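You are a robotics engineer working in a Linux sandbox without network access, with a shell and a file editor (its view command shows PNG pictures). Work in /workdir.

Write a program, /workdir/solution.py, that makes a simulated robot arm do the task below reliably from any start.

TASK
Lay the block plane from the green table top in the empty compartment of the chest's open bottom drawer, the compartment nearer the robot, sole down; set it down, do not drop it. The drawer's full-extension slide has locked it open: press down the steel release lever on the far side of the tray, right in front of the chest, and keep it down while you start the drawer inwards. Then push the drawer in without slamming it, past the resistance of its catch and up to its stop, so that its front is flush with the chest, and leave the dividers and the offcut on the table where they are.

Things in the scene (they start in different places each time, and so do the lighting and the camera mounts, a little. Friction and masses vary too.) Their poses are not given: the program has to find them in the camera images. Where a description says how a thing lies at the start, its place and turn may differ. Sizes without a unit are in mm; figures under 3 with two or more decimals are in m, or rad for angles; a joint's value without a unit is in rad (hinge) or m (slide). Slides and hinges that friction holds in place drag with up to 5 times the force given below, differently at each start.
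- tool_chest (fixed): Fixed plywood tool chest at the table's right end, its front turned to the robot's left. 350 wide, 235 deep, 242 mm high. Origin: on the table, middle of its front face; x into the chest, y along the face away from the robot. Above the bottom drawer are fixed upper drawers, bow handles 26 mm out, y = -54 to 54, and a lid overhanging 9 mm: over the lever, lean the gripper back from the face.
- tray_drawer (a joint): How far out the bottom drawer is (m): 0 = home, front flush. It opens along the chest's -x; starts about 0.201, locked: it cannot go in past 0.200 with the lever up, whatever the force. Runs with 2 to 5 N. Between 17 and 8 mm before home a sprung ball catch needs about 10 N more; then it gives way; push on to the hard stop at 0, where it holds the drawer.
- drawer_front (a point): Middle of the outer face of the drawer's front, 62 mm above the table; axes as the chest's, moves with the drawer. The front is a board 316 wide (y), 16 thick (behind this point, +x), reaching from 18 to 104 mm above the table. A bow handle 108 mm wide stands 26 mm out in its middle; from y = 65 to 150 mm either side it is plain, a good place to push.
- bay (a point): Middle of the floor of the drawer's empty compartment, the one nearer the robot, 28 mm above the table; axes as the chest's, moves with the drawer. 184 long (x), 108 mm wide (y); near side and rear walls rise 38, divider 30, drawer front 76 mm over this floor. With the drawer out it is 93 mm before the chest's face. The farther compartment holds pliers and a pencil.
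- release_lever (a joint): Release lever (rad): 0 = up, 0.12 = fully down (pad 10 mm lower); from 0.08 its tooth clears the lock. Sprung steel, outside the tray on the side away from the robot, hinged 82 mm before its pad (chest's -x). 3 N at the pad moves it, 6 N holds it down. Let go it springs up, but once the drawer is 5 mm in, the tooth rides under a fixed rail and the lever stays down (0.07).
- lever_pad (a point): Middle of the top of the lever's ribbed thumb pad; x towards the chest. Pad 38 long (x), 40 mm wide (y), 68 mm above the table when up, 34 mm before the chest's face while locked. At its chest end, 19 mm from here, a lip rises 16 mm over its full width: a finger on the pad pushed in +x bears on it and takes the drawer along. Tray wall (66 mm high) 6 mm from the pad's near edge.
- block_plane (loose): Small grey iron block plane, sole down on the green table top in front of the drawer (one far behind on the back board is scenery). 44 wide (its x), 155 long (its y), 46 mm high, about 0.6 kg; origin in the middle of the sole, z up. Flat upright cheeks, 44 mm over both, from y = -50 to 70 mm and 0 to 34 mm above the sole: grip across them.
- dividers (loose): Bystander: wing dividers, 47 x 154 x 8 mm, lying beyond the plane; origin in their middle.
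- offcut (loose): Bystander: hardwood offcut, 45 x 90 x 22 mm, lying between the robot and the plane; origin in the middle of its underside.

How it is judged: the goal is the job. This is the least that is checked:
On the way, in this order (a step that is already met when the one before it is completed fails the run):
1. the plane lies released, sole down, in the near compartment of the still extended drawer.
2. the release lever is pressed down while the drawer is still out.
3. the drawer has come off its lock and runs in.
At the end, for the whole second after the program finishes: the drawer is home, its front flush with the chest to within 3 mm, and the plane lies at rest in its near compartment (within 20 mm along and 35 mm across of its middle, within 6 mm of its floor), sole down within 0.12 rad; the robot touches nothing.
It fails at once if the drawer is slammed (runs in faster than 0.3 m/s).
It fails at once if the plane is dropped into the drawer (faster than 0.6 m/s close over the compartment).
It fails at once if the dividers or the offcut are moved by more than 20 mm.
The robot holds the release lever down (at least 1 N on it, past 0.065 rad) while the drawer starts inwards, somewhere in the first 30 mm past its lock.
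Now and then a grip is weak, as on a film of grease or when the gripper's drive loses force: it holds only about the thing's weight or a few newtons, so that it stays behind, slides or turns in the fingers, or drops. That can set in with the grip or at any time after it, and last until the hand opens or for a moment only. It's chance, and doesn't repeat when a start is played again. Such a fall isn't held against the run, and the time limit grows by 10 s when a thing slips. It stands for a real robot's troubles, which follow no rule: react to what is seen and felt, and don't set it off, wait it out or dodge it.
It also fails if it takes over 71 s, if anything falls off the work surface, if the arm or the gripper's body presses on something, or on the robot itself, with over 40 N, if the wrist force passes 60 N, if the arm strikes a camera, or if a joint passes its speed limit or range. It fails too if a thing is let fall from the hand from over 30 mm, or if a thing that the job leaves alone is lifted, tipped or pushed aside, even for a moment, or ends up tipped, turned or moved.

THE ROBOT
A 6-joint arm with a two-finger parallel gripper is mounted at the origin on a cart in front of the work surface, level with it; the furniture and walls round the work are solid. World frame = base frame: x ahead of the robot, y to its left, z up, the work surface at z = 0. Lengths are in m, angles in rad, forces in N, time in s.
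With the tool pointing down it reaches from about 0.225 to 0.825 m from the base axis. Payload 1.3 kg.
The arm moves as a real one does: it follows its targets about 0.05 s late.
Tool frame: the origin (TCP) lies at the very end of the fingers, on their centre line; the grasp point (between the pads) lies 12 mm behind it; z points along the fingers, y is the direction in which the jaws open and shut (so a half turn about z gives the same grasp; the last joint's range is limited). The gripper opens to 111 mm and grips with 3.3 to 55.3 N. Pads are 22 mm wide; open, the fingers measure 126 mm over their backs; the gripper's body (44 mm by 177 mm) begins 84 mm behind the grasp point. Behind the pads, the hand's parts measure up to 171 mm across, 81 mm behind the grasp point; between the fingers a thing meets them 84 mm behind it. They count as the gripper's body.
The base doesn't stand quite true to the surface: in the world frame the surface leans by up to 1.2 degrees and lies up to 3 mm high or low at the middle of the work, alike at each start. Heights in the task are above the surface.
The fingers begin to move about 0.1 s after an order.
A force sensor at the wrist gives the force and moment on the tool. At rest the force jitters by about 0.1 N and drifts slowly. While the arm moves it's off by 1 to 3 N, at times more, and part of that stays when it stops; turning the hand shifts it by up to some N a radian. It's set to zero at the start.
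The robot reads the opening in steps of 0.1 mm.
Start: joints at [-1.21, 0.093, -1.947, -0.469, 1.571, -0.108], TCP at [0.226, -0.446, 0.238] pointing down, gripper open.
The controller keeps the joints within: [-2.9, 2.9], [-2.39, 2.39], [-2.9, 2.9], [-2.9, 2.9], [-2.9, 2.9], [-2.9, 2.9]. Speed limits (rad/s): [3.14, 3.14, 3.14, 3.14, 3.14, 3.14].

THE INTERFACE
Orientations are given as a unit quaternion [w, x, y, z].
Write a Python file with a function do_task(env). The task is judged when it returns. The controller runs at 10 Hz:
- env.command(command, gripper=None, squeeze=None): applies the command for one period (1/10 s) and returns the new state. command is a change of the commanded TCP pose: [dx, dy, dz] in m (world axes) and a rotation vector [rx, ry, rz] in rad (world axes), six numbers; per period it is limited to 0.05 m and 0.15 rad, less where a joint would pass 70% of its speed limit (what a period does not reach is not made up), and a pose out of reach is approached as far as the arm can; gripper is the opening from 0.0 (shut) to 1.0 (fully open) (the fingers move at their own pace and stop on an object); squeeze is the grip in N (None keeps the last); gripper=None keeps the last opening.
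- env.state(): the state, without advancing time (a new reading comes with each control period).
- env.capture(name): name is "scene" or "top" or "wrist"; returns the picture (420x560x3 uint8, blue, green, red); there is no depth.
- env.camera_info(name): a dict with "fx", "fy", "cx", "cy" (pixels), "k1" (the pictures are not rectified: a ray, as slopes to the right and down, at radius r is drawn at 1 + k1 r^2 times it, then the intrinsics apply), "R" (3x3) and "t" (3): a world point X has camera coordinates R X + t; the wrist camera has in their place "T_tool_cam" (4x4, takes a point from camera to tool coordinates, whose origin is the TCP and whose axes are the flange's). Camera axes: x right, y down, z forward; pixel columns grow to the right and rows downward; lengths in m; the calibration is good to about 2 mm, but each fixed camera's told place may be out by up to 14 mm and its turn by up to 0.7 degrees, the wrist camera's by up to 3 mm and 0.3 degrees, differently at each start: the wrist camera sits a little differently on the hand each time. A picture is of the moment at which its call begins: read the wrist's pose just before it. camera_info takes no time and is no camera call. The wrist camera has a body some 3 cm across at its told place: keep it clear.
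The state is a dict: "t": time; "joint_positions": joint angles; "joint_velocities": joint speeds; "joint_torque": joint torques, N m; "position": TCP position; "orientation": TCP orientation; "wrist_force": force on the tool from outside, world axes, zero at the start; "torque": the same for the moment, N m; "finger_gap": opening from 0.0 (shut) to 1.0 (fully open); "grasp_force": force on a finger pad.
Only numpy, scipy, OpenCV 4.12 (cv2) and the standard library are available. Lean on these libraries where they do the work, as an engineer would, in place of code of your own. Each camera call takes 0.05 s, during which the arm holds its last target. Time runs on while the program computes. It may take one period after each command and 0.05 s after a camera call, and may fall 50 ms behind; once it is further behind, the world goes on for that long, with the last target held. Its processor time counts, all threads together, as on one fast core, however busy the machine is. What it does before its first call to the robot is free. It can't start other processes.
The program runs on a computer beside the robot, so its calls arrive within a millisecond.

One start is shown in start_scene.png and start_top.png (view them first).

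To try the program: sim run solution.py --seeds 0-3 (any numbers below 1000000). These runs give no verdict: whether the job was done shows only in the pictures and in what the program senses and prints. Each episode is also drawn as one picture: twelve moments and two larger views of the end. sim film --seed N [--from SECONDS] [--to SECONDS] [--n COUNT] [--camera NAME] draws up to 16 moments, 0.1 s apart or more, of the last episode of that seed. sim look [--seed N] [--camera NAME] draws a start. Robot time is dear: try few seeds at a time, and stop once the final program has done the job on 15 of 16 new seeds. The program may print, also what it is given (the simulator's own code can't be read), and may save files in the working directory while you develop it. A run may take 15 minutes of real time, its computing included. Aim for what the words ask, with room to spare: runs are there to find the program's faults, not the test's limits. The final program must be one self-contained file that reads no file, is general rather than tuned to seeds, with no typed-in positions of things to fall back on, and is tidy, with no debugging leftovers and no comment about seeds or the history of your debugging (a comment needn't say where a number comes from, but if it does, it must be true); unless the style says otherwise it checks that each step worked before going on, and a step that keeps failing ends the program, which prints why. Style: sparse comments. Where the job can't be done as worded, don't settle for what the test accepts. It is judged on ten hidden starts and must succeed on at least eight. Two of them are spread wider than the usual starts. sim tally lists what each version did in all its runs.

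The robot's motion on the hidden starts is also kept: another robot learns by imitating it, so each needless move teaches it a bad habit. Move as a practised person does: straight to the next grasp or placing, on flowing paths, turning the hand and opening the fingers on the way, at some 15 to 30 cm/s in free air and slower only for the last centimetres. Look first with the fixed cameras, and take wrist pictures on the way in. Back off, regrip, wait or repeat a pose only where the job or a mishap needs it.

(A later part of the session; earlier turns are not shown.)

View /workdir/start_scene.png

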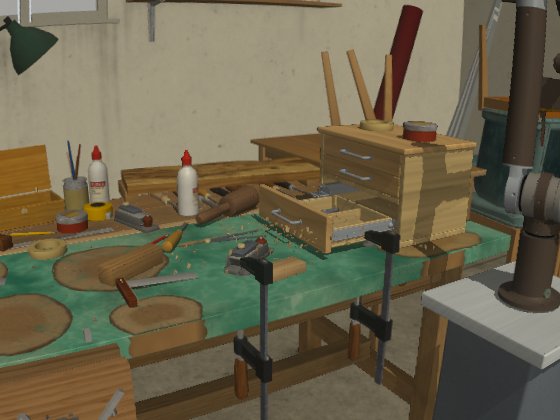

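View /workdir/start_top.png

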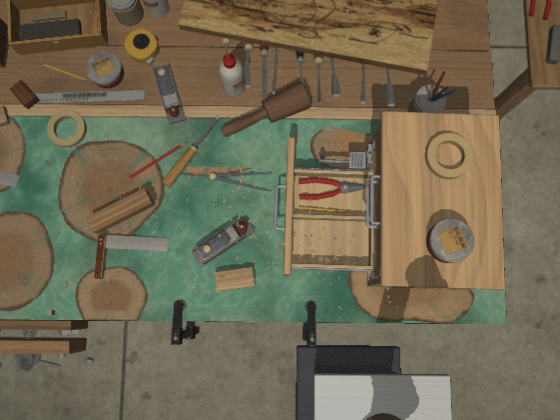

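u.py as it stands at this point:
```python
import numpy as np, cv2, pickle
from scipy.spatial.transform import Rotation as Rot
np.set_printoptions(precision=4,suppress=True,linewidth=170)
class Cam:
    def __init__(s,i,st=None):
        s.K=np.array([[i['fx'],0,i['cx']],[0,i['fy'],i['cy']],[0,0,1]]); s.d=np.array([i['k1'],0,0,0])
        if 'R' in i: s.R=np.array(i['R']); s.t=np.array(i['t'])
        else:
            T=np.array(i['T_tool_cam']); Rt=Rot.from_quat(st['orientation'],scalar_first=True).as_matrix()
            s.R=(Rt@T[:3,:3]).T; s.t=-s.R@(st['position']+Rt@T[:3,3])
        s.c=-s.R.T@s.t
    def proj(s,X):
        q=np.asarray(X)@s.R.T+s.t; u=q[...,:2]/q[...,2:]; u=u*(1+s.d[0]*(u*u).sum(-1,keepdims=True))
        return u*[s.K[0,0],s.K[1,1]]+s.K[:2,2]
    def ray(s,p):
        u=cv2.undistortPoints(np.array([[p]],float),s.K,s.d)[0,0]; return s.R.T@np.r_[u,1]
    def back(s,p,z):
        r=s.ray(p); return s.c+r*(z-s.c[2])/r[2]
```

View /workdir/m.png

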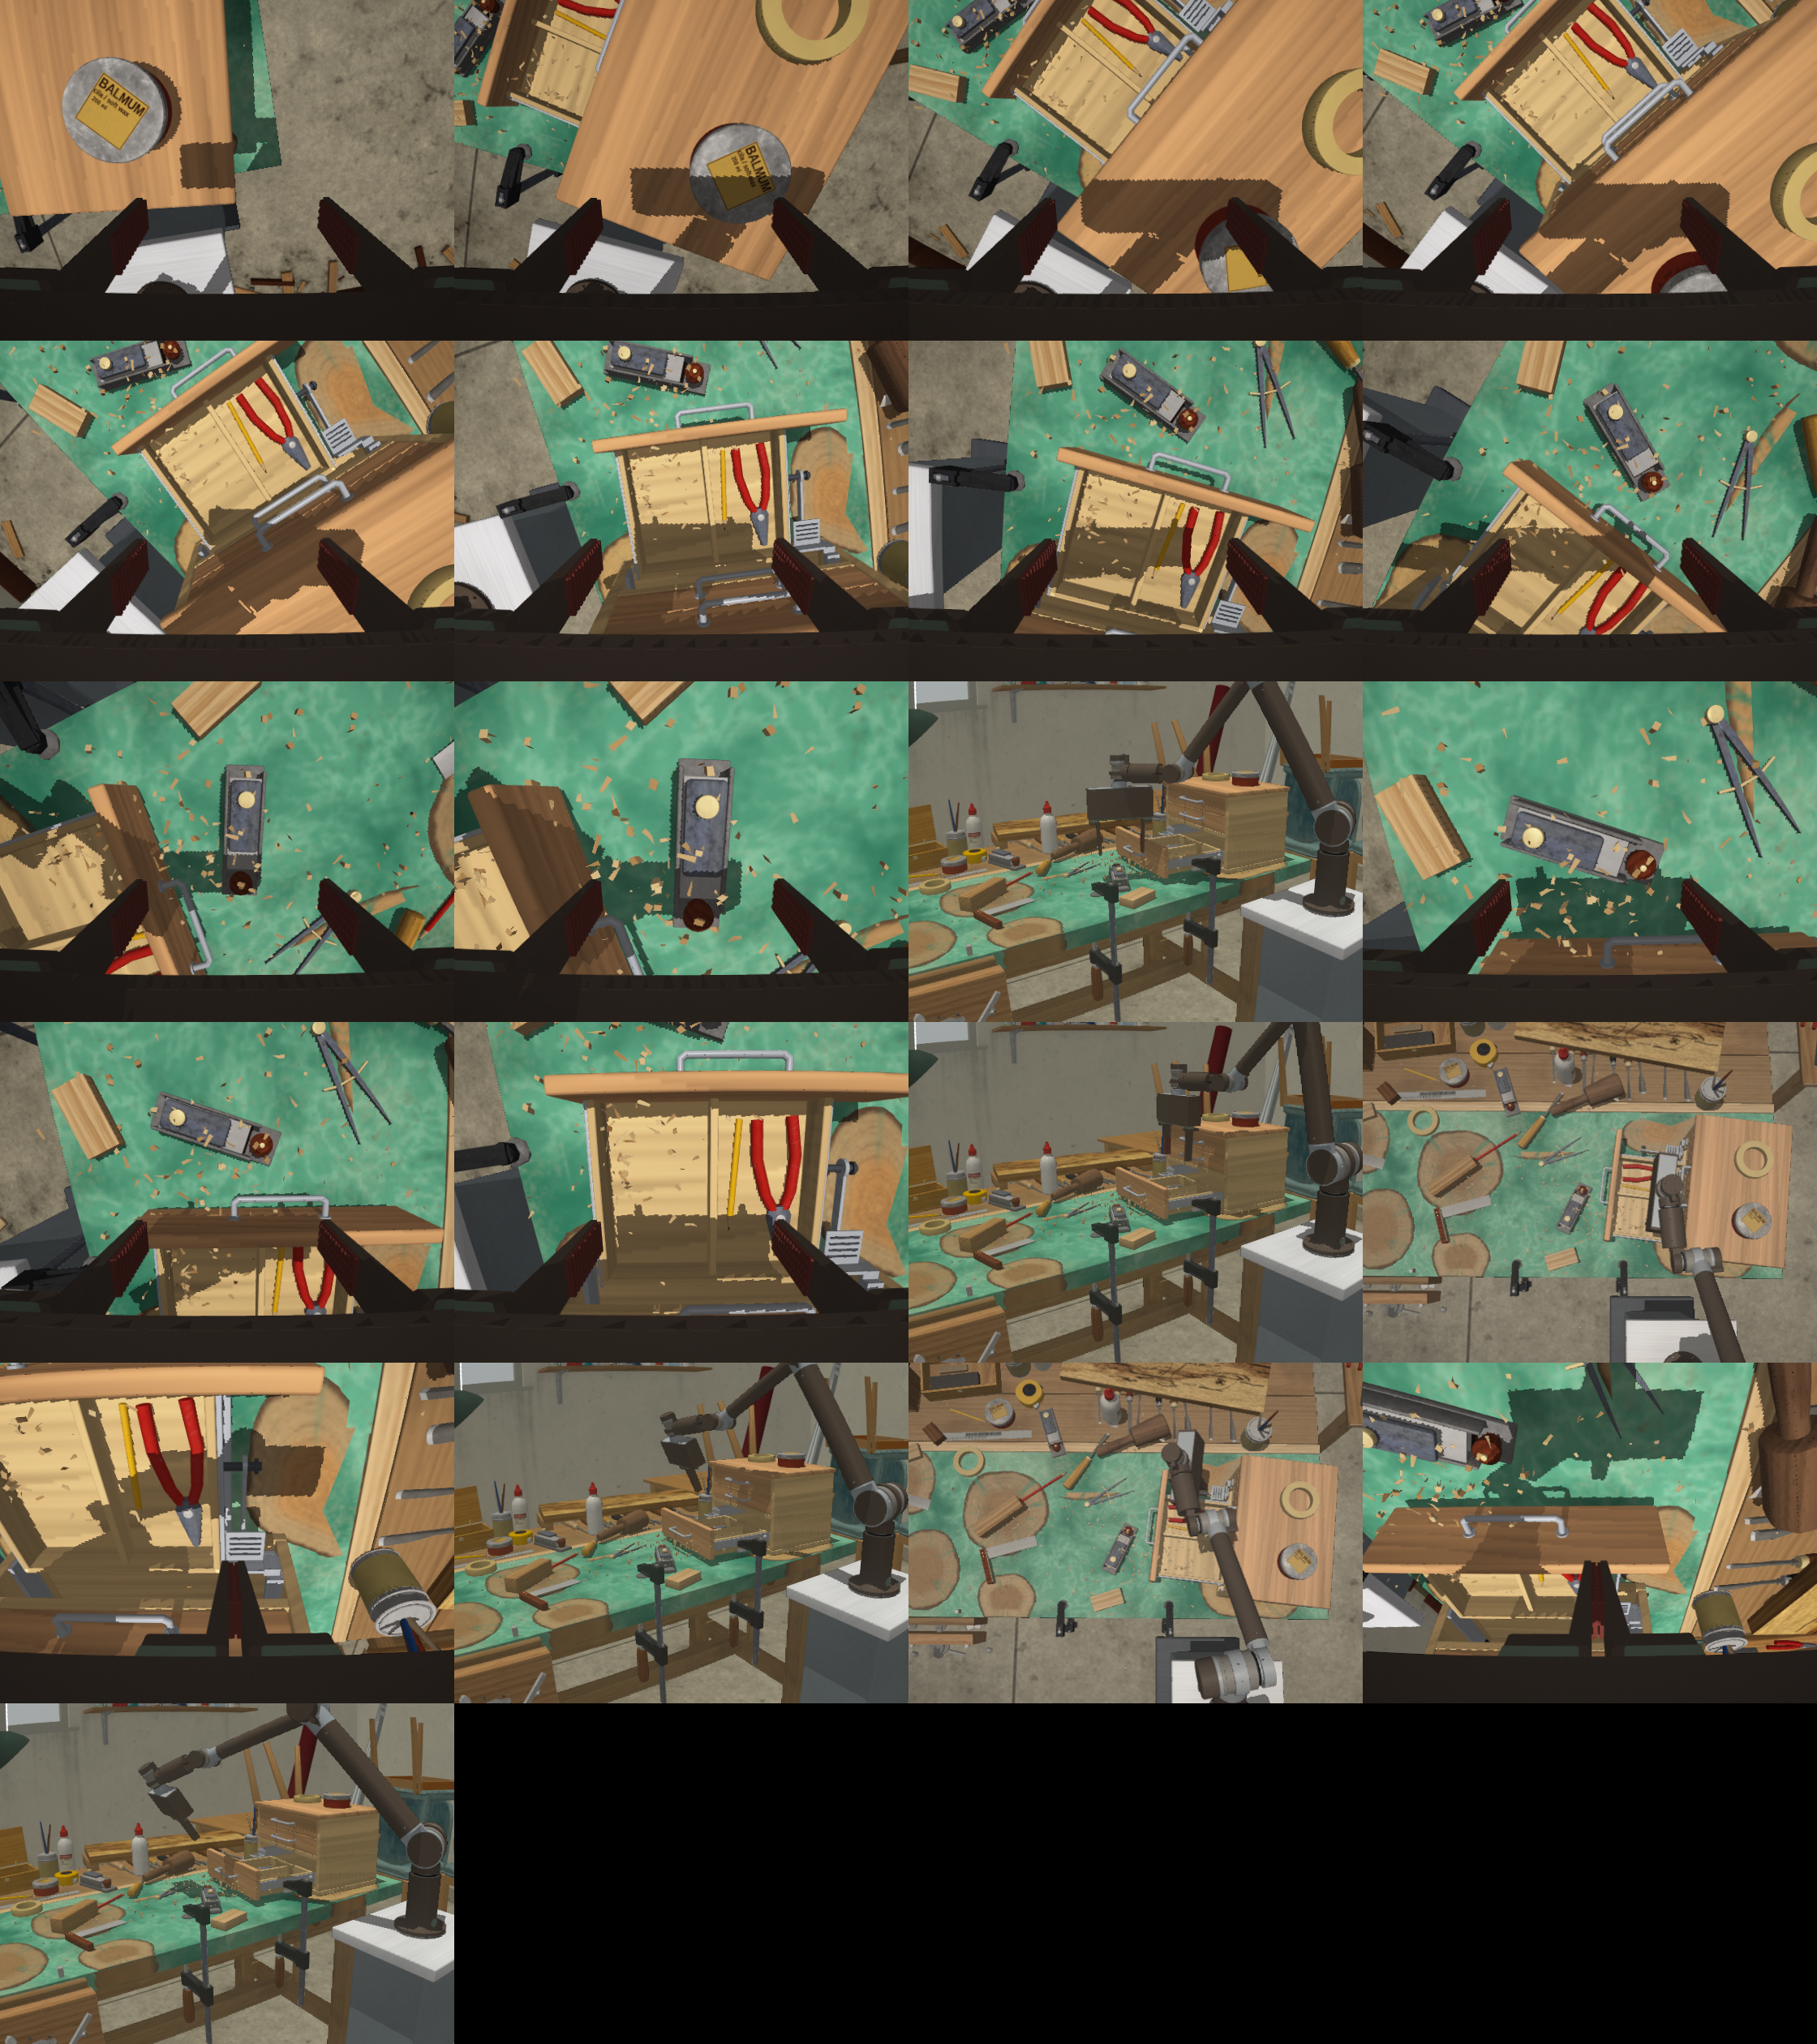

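```bash
cd /workdir; cat > k.py <<'E'
from u import *
L,P=pickle.load(open('d/survey0.pkl','rb'))
A=[];b=[]
E=lambda a,t:Rot.from_euler(a,t).as_matrix()
for _,_,s in L:
    q=s['joint_positions']; R1=E('z',q[0]);R2=R1@E('y',q[1]);R3=R2@E('y',-q[2]);R4=R3@E('y',q[3]);Rt=Rot.from_quat(s['orientation'],scalar_first=True).as_matrix()
    A.append(np.c_[R1[:,2],R1[:,1],R2[:,2],R3[:,2],R4[:,2],Rt[:,2]]);b.append(s['position'])
A=np.vstack(A);b=np.hstack(b);x=np.linalg.lstsq(A,b,rcond=None)[0];print(x,np.std(A@x-b)); print(q,R4.T@Rt)
for _,_,s in L[130::4]: print(s['position'],s['joint_positions'],s['finger_gap'],s['grasp_force'],s['wrist_force'],s['torque'])
for i in (15,18,13,11,7,21): cv2.imwrite('w%d.png'%i,cv2.resize(P[i][3],None,fx=3,fy=3,interpolation=cv2.INTER_CUBIC))
E
python3 k.py
```

View /workdir/w15.png

View /workdir/w18.png

View /workdir/w7.png

View /workdir/w13.png

View /workdir/w11.png

```text
[0.2061 0.0537 0.4106 0.3373 0.1582 0.2239] 1.799254160589934e-16
[ 0.4761  0.7254 -1.1855  0.0099  1.0919 -0.8832] [[ 0.3561 -0.2925  0.8875]
 [ 0.6859 -0.5632 -0.4608]
 [ 0.6346  0.7728 -0.    ]]
[0.4759 0.1989 0.1742] [ 0.2833  0.2157 -2.0358 -0.7001  1.59   -1.1617] 1.0001079913606912 0.0 [-5.5902 -9.1817 -0.5277] [-0.2874  0.1871  0.1106]
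[0.472  0.1286 0.1647] [ 0.1465  0.1762 -2.1226 -0.7447  1.5917 -1.2904] 1.0001079913606912 0.0 [-4.7985 -9.5861 -1.0192] [-0.3103  0.1677  0.0986]
[0.4687 0.1038 0.1601] [ 0.0946  0.1656 -2.1532 -0.7624  1.5946 -1.3482] 1.0001079913606912 0.0 [-5.0926 -9.5232 -0.8981] [-0.3073  0.1735  0.1064]
[0.4687 0.1038 0.1601] [ 0.0946  0.1656 -2.1532 -0.7626  1.5948 -1.3482] 1.0001079913606912 0.0 [-4.9825 -9.5084 -0.7735] [-0.3168  0.1819  0.1057]
[0.489  0.1023 0.1609] [ 0.1134  0.2108 -2.0836 -0.7259  1.5377 -1.3313] 0.6327213822894169 0.0 [ -4.6454 -10.2023  -0.409 ] [-0.2965  0.1792  0.0977]
[0.543  0.0972 0.16  ] [ 0.1508  0.3378 -1.8915 -0.6156  1.3946 -1.2907] 0.061231101511879056 0.0 [-5.2719 -9.5376  0.7886] [-0.1928  0.1735  0.0765]
[0.5966 0.0902 0.1592] [ 0.1787  0.4685 -1.6878 -0.4872  1.2481 -1.251 ] 0.0045356371490280776 0.0 [ -6.059  -10.1124   1.1822] [-0.1027  0.1708  0.0549]
[0.6178 0.0854 0.1596] [ 0.1868  0.5211 -1.6038 -0.4317  1.1835 -1.2352] 0.0045356371490280776 0.0 [-5.0875 -9.3858  1.2108] [-0.0574  0.1687  0.0531]
[0.6184 0.0846 0.1599] [ 0.1867  0.5219 -1.6026 -0.4311  1.1794 -1.2351] 0.0045356371490280776 0.0 [-5.029  -9.5923  1.2212] [-0.0559  0.1582  0.044 ]
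[0.6186 0.1104 0.1599] [ 0.233   0.5407 -1.5625 -0.3807  1.1614 -1.1813] 0.0045356371490280776 0.0 [-5.0631 -9.8359  1.1103] [-0.0524  0.1473  0.0564]
[0.6183 0.1766 0.1597] [ 0.3446  0.6026 -1.4346 -0.2349  1.1259 -1.0506] 0.0045356371490280776 0.0 [-5.7774 -9.552   1.1703] [0.0032 0.1437 0.046 ]
[0.6177 0.2422 0.1594] [ 0.4457  0.6871 -1.2638 -0.063   1.1007 -0.9275] 0.0045356371490280776 0.0 [-5.6431 -9.0976  2.3126] [0.0427 0.1461 0.0296]
[0.6173 0.2672 0.1598] [ 0.4821  0.7254 -1.1857  0.0099  1.0921 -0.8833] 0.0045356371490280776 0.0 [-5.0647 -8.8081  1.655 ] [0.0484 0.1459 0.0275]
[0.6189 0.2635 0.1599] [ 0.4761  0.7254 -1.1855  0.0099  1.0919 -0.8832] 0.0045356371490280776 0.0 [-5.0995 -9.1492  1.716 ] [0.0615 0.1436 0.0235]
```

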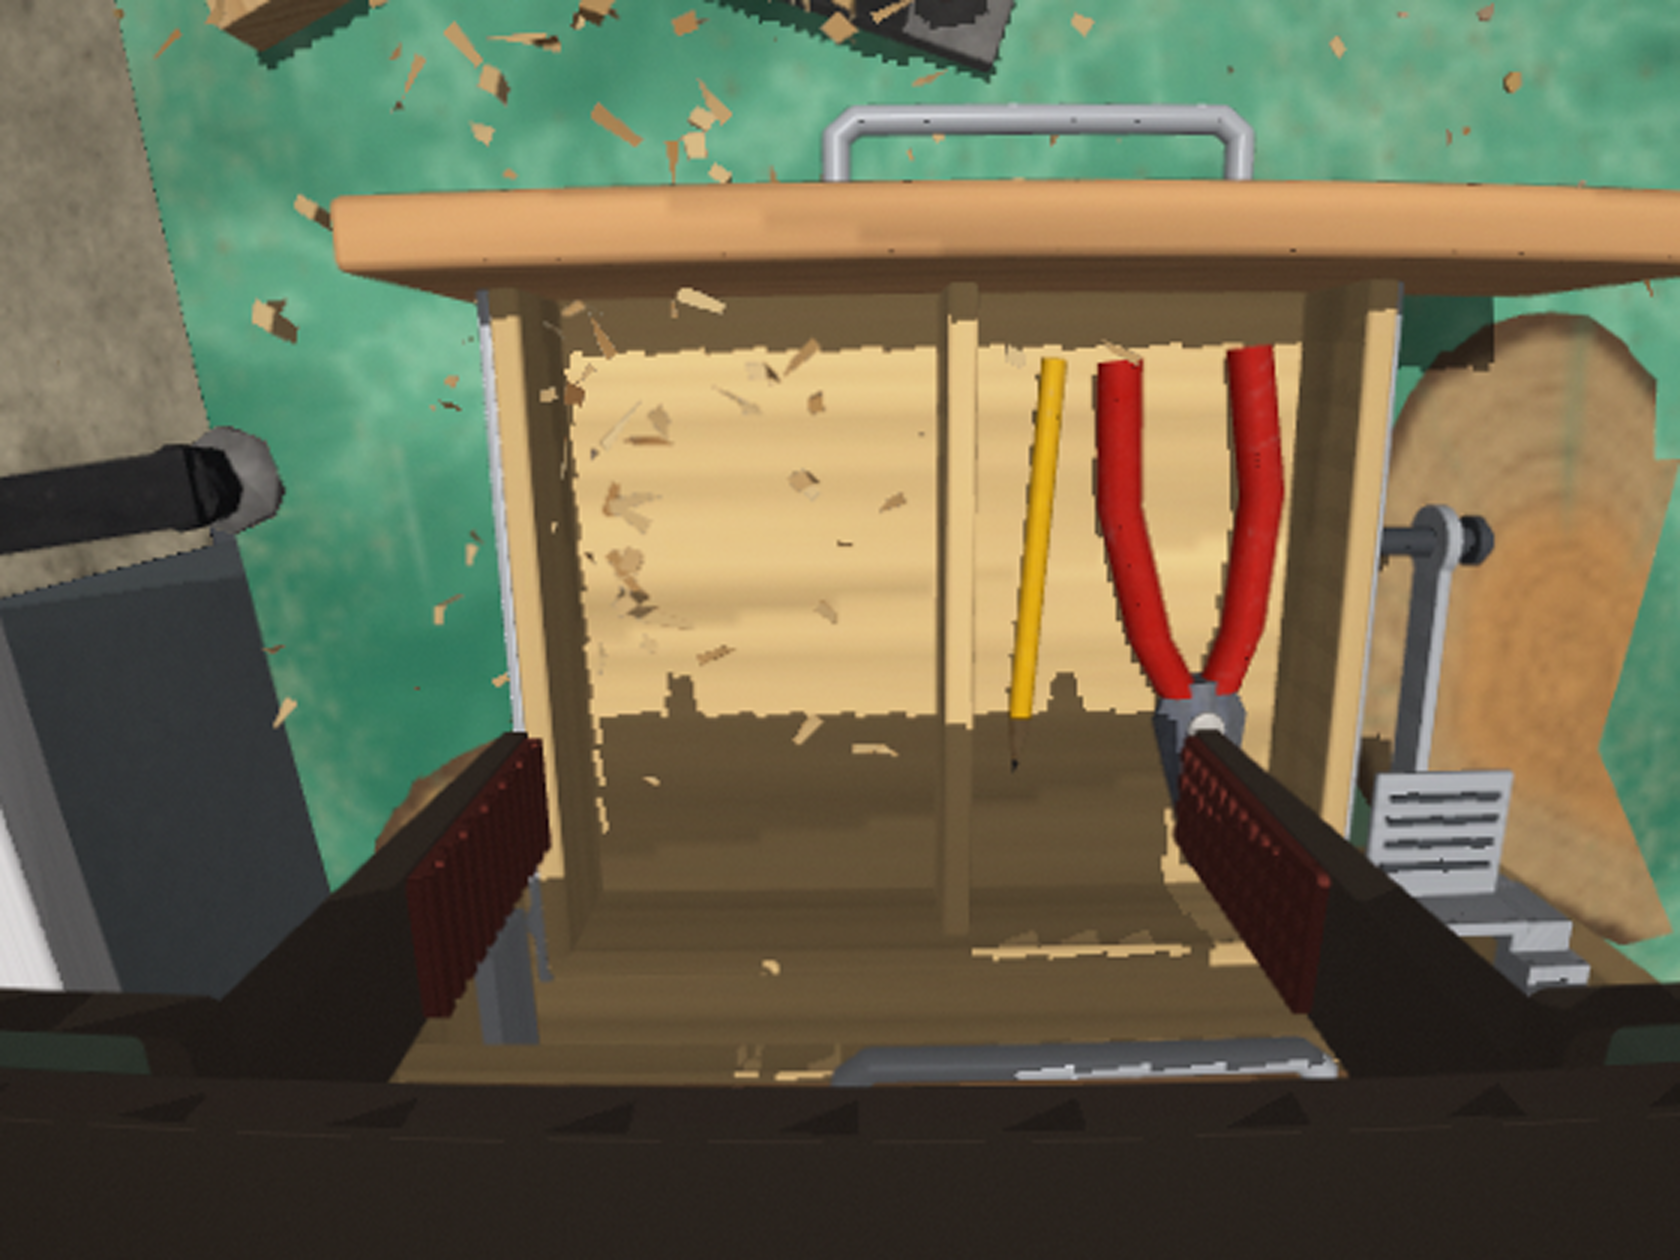

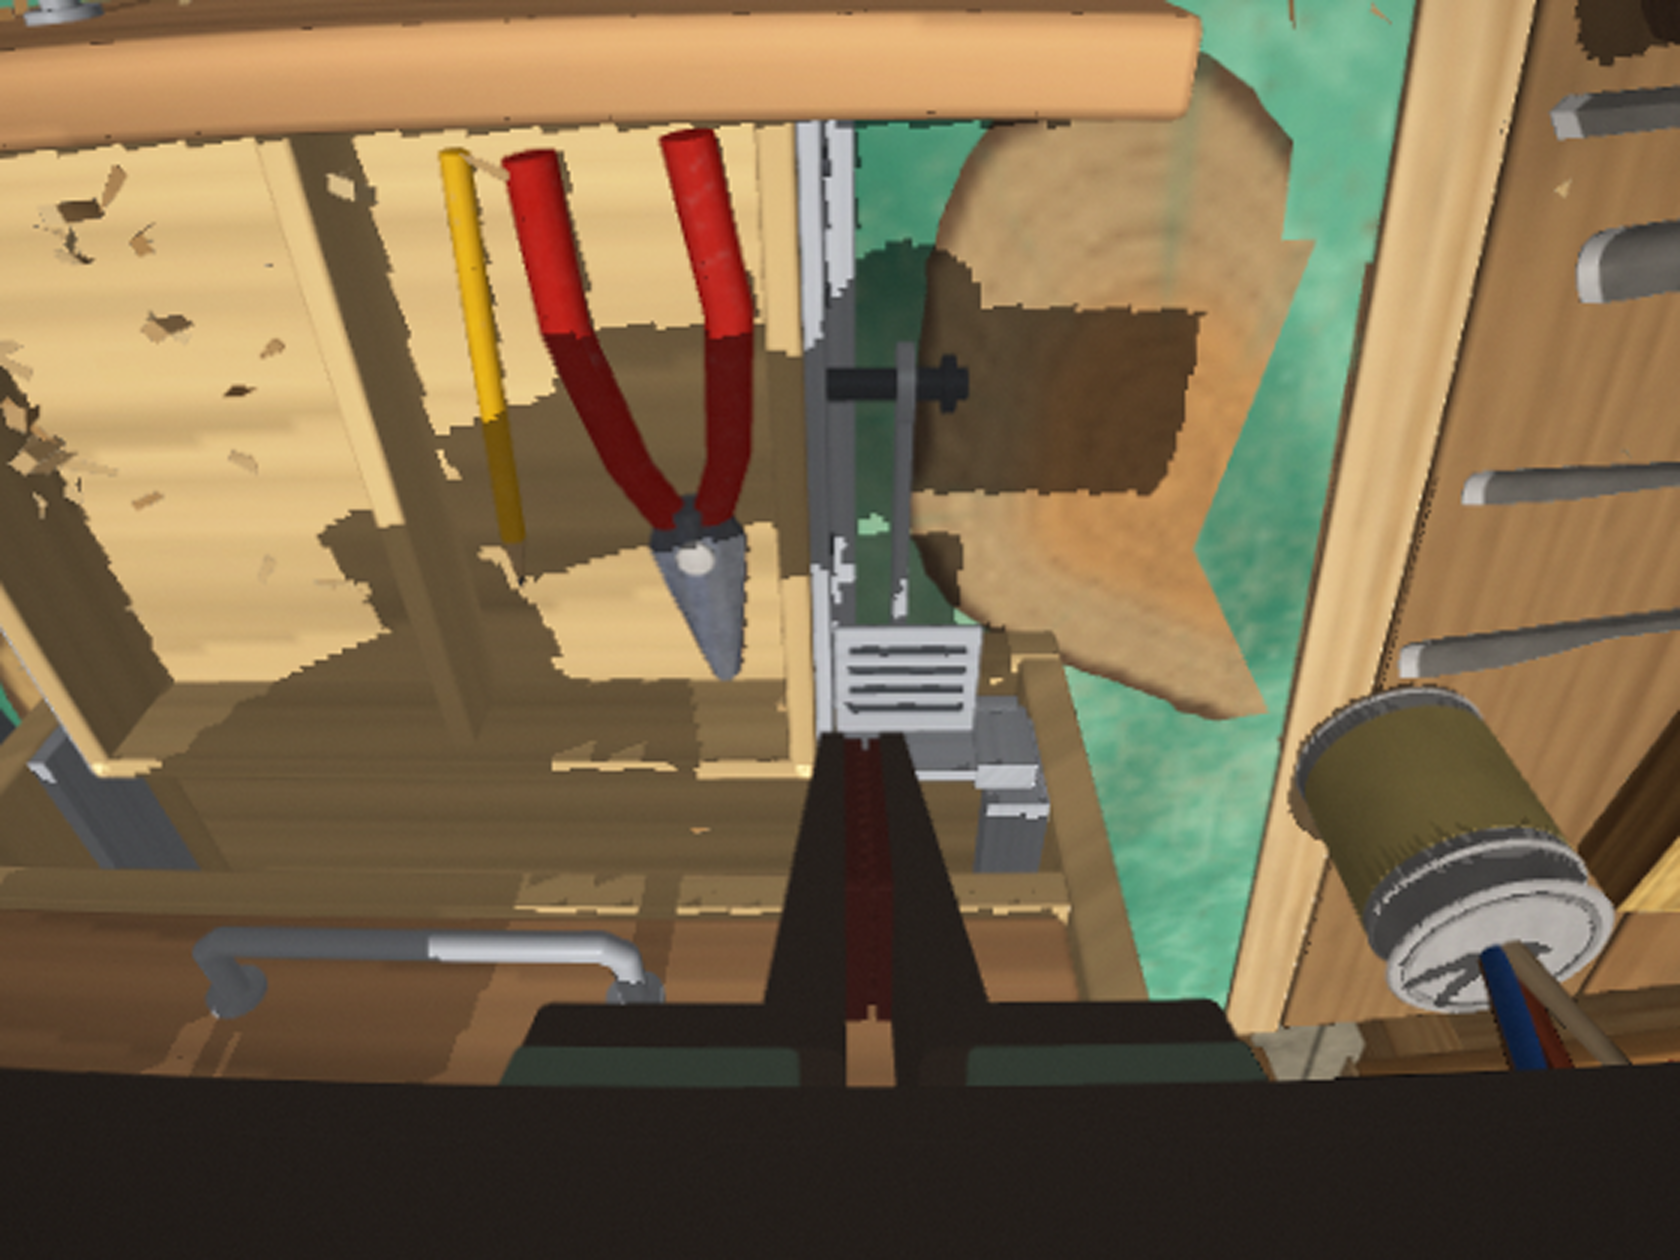

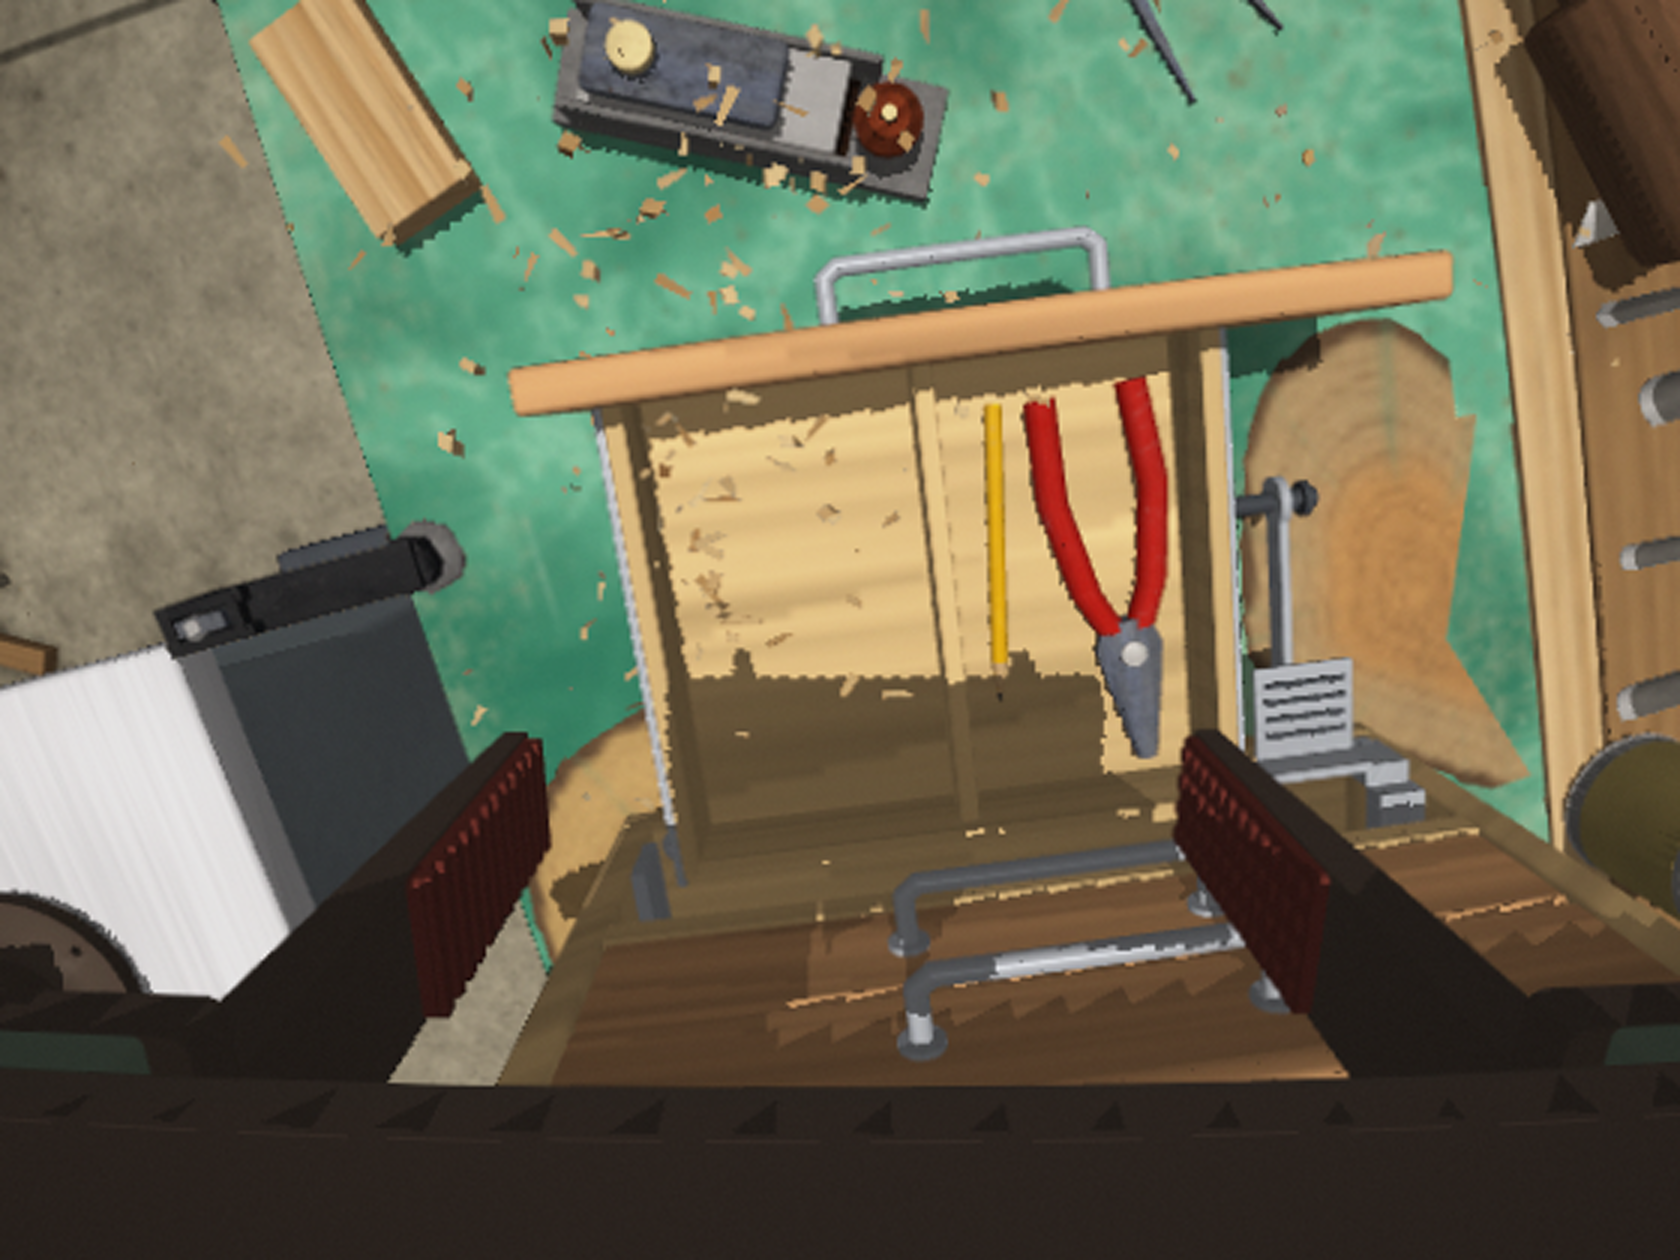

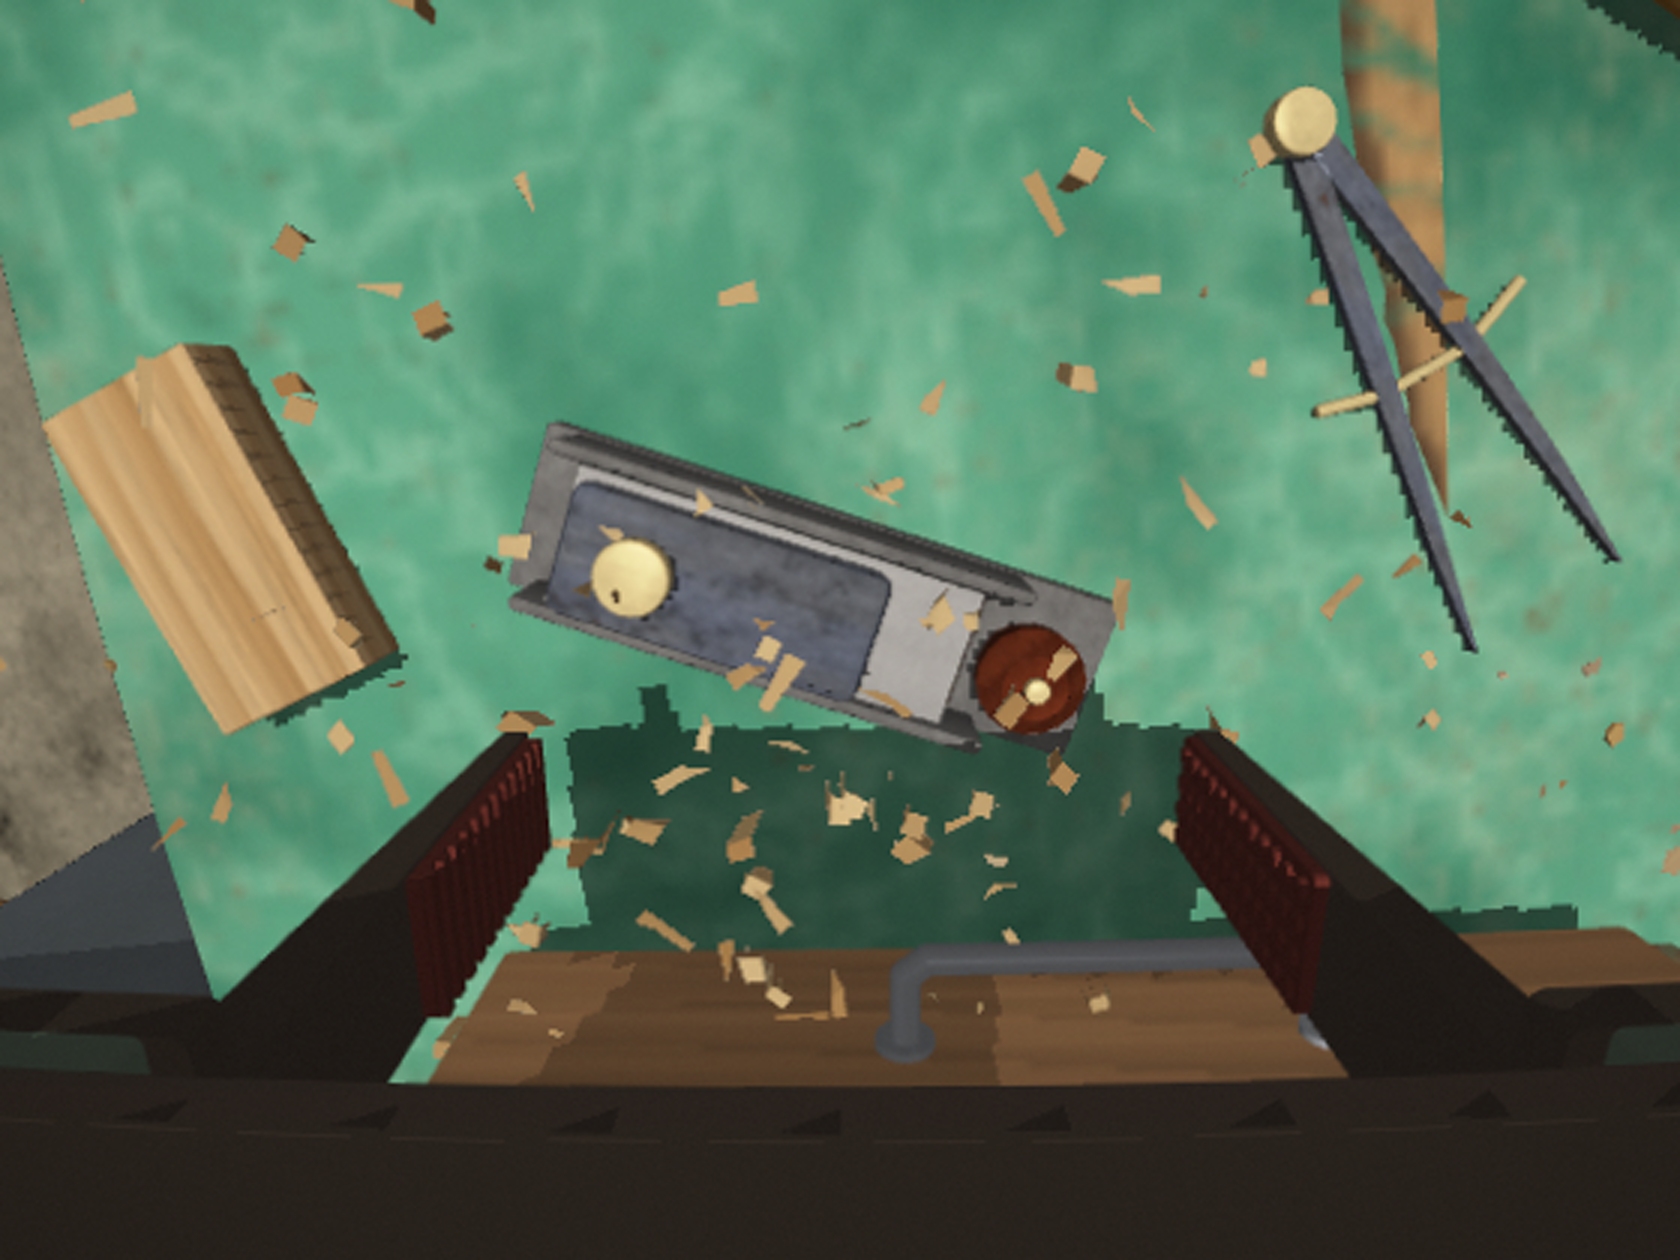

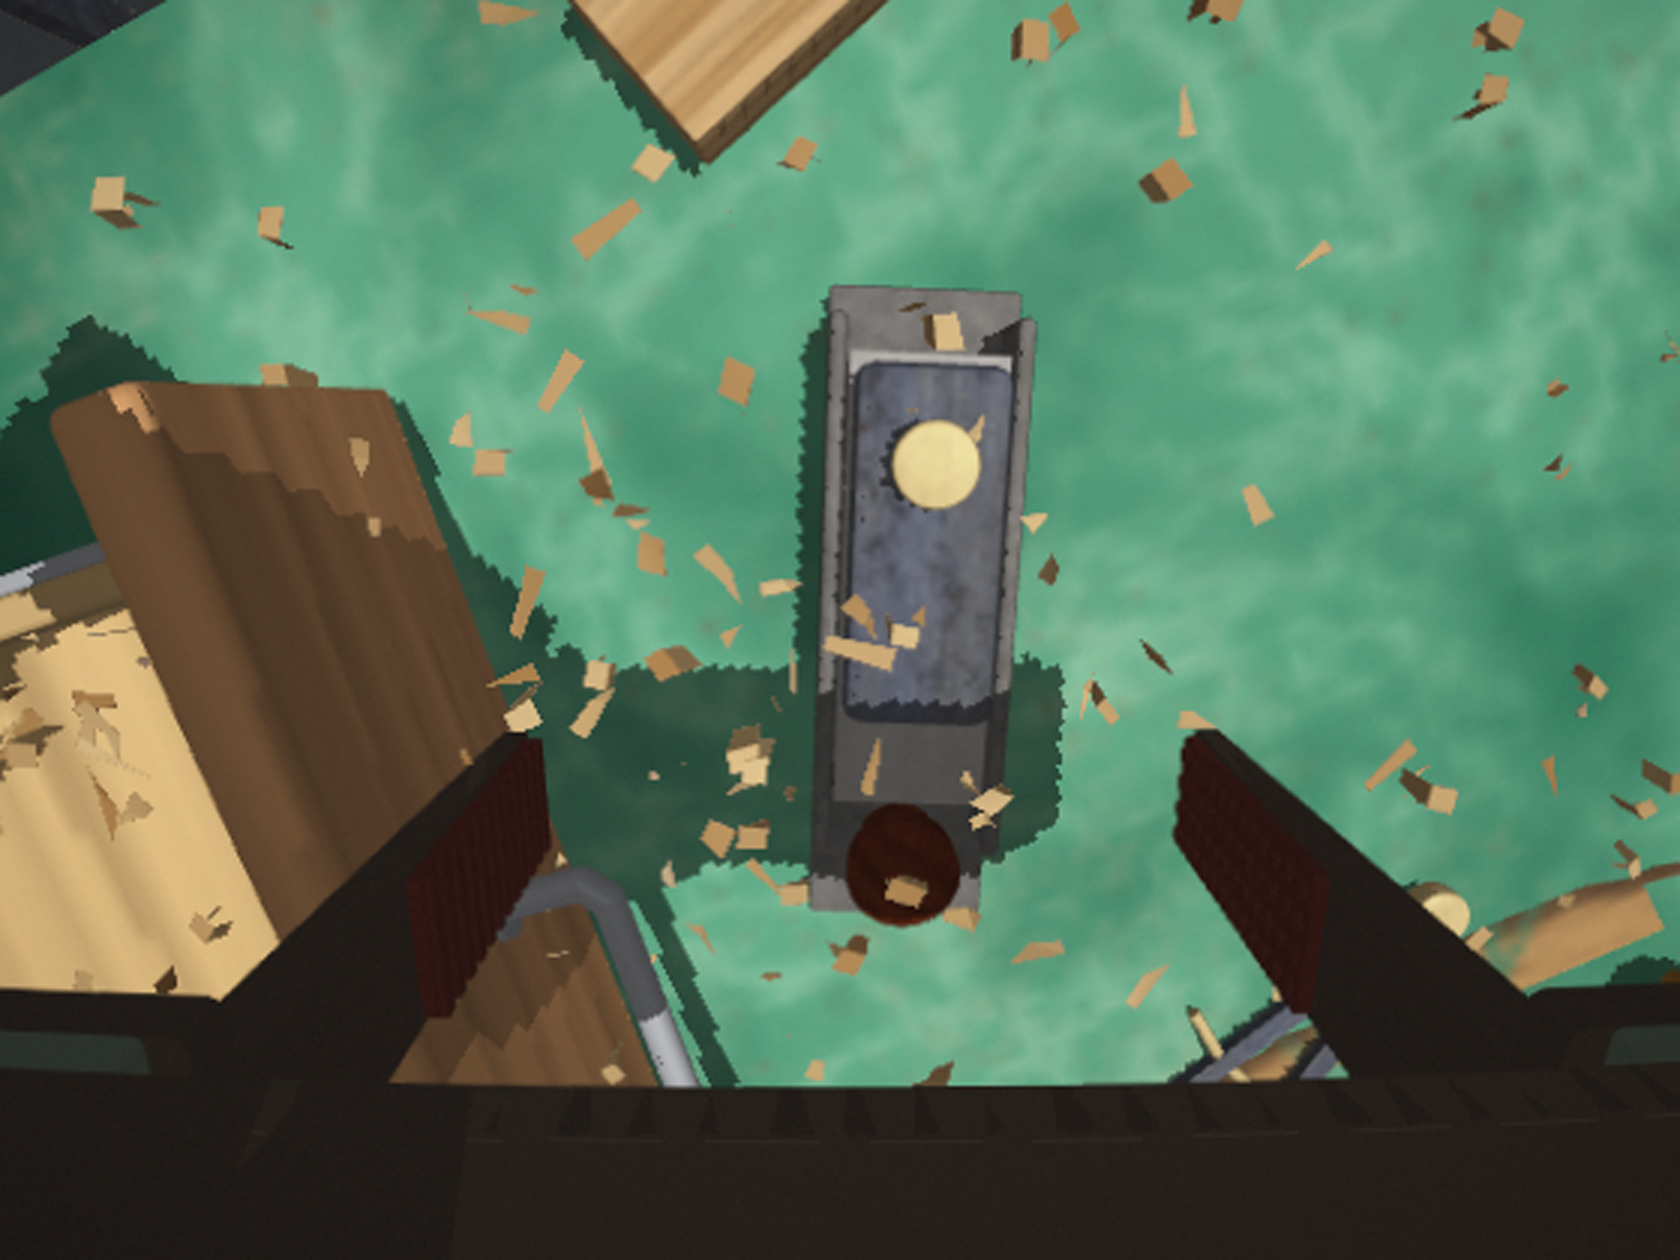

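```bash
cd /workdir; cat > tri.py <<'E'
from u import *
L,P=pickle.load(open('d/survey0.pkl','rb'))
C={i:Cam(p[2],p[1]) for i,p in enumerate(P)}
f=lambda p:(np.array(p)+.5)/3-.5
def tri(o):
    A=0;b=0
    for i,p in o.items():
        r=C[i].ray(f(p)); r/=np.linalg.norm(r); M=np.eye(3)-np.outer(r,r); A=A+M; b=b+M@C[i].c
    X=np.linalg.solve(A,b); return X,[round(float(np.linalg.norm(C[i].proj(X)-f(p))),1) for i,p in o.items()]
F=dict(no={15:(334,200),7:(509,370)},ni={15:(338,268),7:(517,415),11:(52,415)},fo={7:(1450,253),18:(1200,17)},fi={7:(1452,294),18:(1190,118)},
p1={15:(1377,773),18:(836,627),7:(1254,667)},p2={15:(1512,771),18:(981,627),7:(1352,658)},p3={15:(1496,892),18:(973,730),7:(1352,748)},
piv={15:(1207,728),18:(695,560),7:(1134,654)},
screw={13:(630,578),11:(936,464),7:(628,42)},knob={13:(1038,691),7:(889,112)},s1={11:(980,912),13:(1114,598),7:(948,90)},s2={11:(812,908),13:(1063,755),7:(927,198)},s3={11:(1020,292),13:(549,425)})
X={}
for k,o in F.items(): X[k],e=tri(o); print(k,X[k],e)
a=C[7].back(f((509,370)),.104);b=C[7].back(f((1450,253)),.104);print(a,b,np.linalg.norm(a-b))
ey=(b-a)/np.linalg.norm(b-a);ex=np.cross(ey,[0,0,1]);o=(a+b)/2+.201*ex;o[2]=0;R=np.c_[ex,ey,[0,0,1]];print(o,np.degrees(np.arctan2(ex[1],ex[0])))
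for k in X: print(k,(X[k]-o)@R)
for n,i,p,z in [('div',15,(949,330),.058),('div',15,(977,330),.058),('nw',15,(493,320),.066),('nw',15,(520,320),.066),('fw',15,(1368,315),.066),('fw',15,(1397,315),.066),('rear',15,(800,945),.066),('floor',15,(800,888),.028),('h',15,(1030,105),.062),('h',15,(824,160),.062),('h',15,(1253,160),.062)]: print(n,(C[i].back(f(p),z)-o)@R)
E
python3 tri.py
```

```text
no [0.3712 0.2253 0.1002] [0.2, 0.1]
ni [0.3708 0.2107 0.1022] [1.2, 1.0, 4.2]
fo [0.6866 0.1886 0.1022] [0.1, 0.2]
fi [0.685  0.1745 0.1039] [0.7, 1.5]
p1 [0.6098 0.0499 0.0708] [0.3, 0.9, 0.7]
p2 [0.6487 0.0447 0.0712] [0.2, 0.3, 0.2]
p3 [0.6446 0.0075 0.0719] [0.8, 0.6, 0.8]
piv [0.5705 0.0593 0.0455] [0.5, 0.5, 0.4]
screw [0.4347 0.3287 0.0577] [0.6, 2.2, 1.3]
knob [0.5206 0.2869 0.0411] [1.1, 0.7]
s1 [0.5497 0.2988 0.0103] [3.2, 1.7, 2.0]
s2 [0.5316 0.259  0.0121] [2.3, 0.5, 1.3]
s3 [0.4124 0.3629 0.0183] [0.8, 0.7]
[0.3722 0.2248 0.104 ] [0.6855 0.1885 0.104 ] 0.3154025101680982
[0.5057 0.007  0.    ] -96.6096466273904
no [-0.2013 -0.1588  0.1002]
ni [-0.1868 -0.1575  0.1022]
fo [-0.2012  0.1588  0.1022]
fi [-0.1871  0.1588  0.1039]
p1 [-0.0546  0.0984  0.0708]
p2 [-0.0539  0.1377  0.0712]
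p3 [-0.0165  0.1379  0.0719]
piv [-0.0594  0.0584  0.0455]
screw [-0.3114 -0.1076  0.0577]
knob [-0.2798 -0.0174  0.0411]
s1 [-0.2949  0.0101  0.0103]
s2 [-0.2533 -0.0033  0.0121]
s3 [-0.3427 -0.1337  0.0183]
div [-0.174  -0.0213  0.058 ]
div [-0.1739 -0.014   0.058 ]
nw [-0.1778 -0.137   0.066 ]
nw [-0.1777 -0.1301  0.066 ]
fw [-0.1772  0.0856  0.066 ]
fw [-0.1773  0.0933  0.066 ]
rear [-0.0026 -0.0635  0.066 ]
floor [-0.0009 -0.0649  0.028 ]
h [-0.2278 -0.002   0.062 ]
h [-0.2151 -0.053   0.062 ]
h [-0.2152  0.0547  0.062 ]
```

```bash
cd /workdir; cat > tab.py <<'E'
from u import *
L,P=pickle.load(open('d/survey0.pkl','rb'))
C={i:Cam(p[2],p[1]) for i,p in enumerate(P)}
def patch(i,x,y,z):
    g=np.mgrid[-.025:.025:.001,-.025:.025:.001]; X=np.dstack([g[0]+x,g[1]+y,g[0]*0+z]); m=C[i].proj(X).astype(np.float32)
    im=cv2.remap(P[i][3],m,None,cv2.INTER_LINEAR).astype(float); ok=(im[...,1]>1.25*im[...,2])&(im[...,1]>115)
    ok=cv2.erode(ok.astype(np.uint8),np.ones((5,5)))>0
    return im[...,2],ok
ids=[6,7,8,9,10,11,13,14,15,21]
for x in (.36,.42,.48,.54,.6,.66):
  row=[]
  for y in (.26,.32,.38,.44):
    zs=np.arange(-.015,.02,.001);sc=[]
    for z in zs:
        pp=[patch(i,x,y,z) for i in ids];s=[]
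        for a in range(len(ids)):
            for b in range(a):
                ok=pp[a][1]&pp[b][1]
                if ok.sum()>700: s.append(np.corrcoef(pp[a][0][ok],pp[b][0][ok])[0,1])
        sc.append(np.mean(s) if s else 0)
    row.append('%5.0f(%.2f)'%(zs[np.argmax(sc)]*1e3,max(sc)))
  print(x,row)
E
python3 tab.py
```

```text
0.36 ['    1(0.94)', '    0(0.88)', '    2(0.87)', '    2(0.85)']
0.42 ['    3(0.97)', '  -15(0.00)', '    7(0.92)', '    7(0.97)']
0.48 ['    2(0.98)', '  -15(0.00)', '    8(0.99)', '    7(0.99)']
0.54 ['    7(0.91)', '    4(0.94)', '    6(0.97)', '    7(0.99)']
0.6 ['    5(0.91)', '    5(0.94)', '    4(0.98)', '    7(0.96)']
0.66 ['    5(0.91)', '    6(0.94)', '    5(0.99)', '  -15(0.00)']
```

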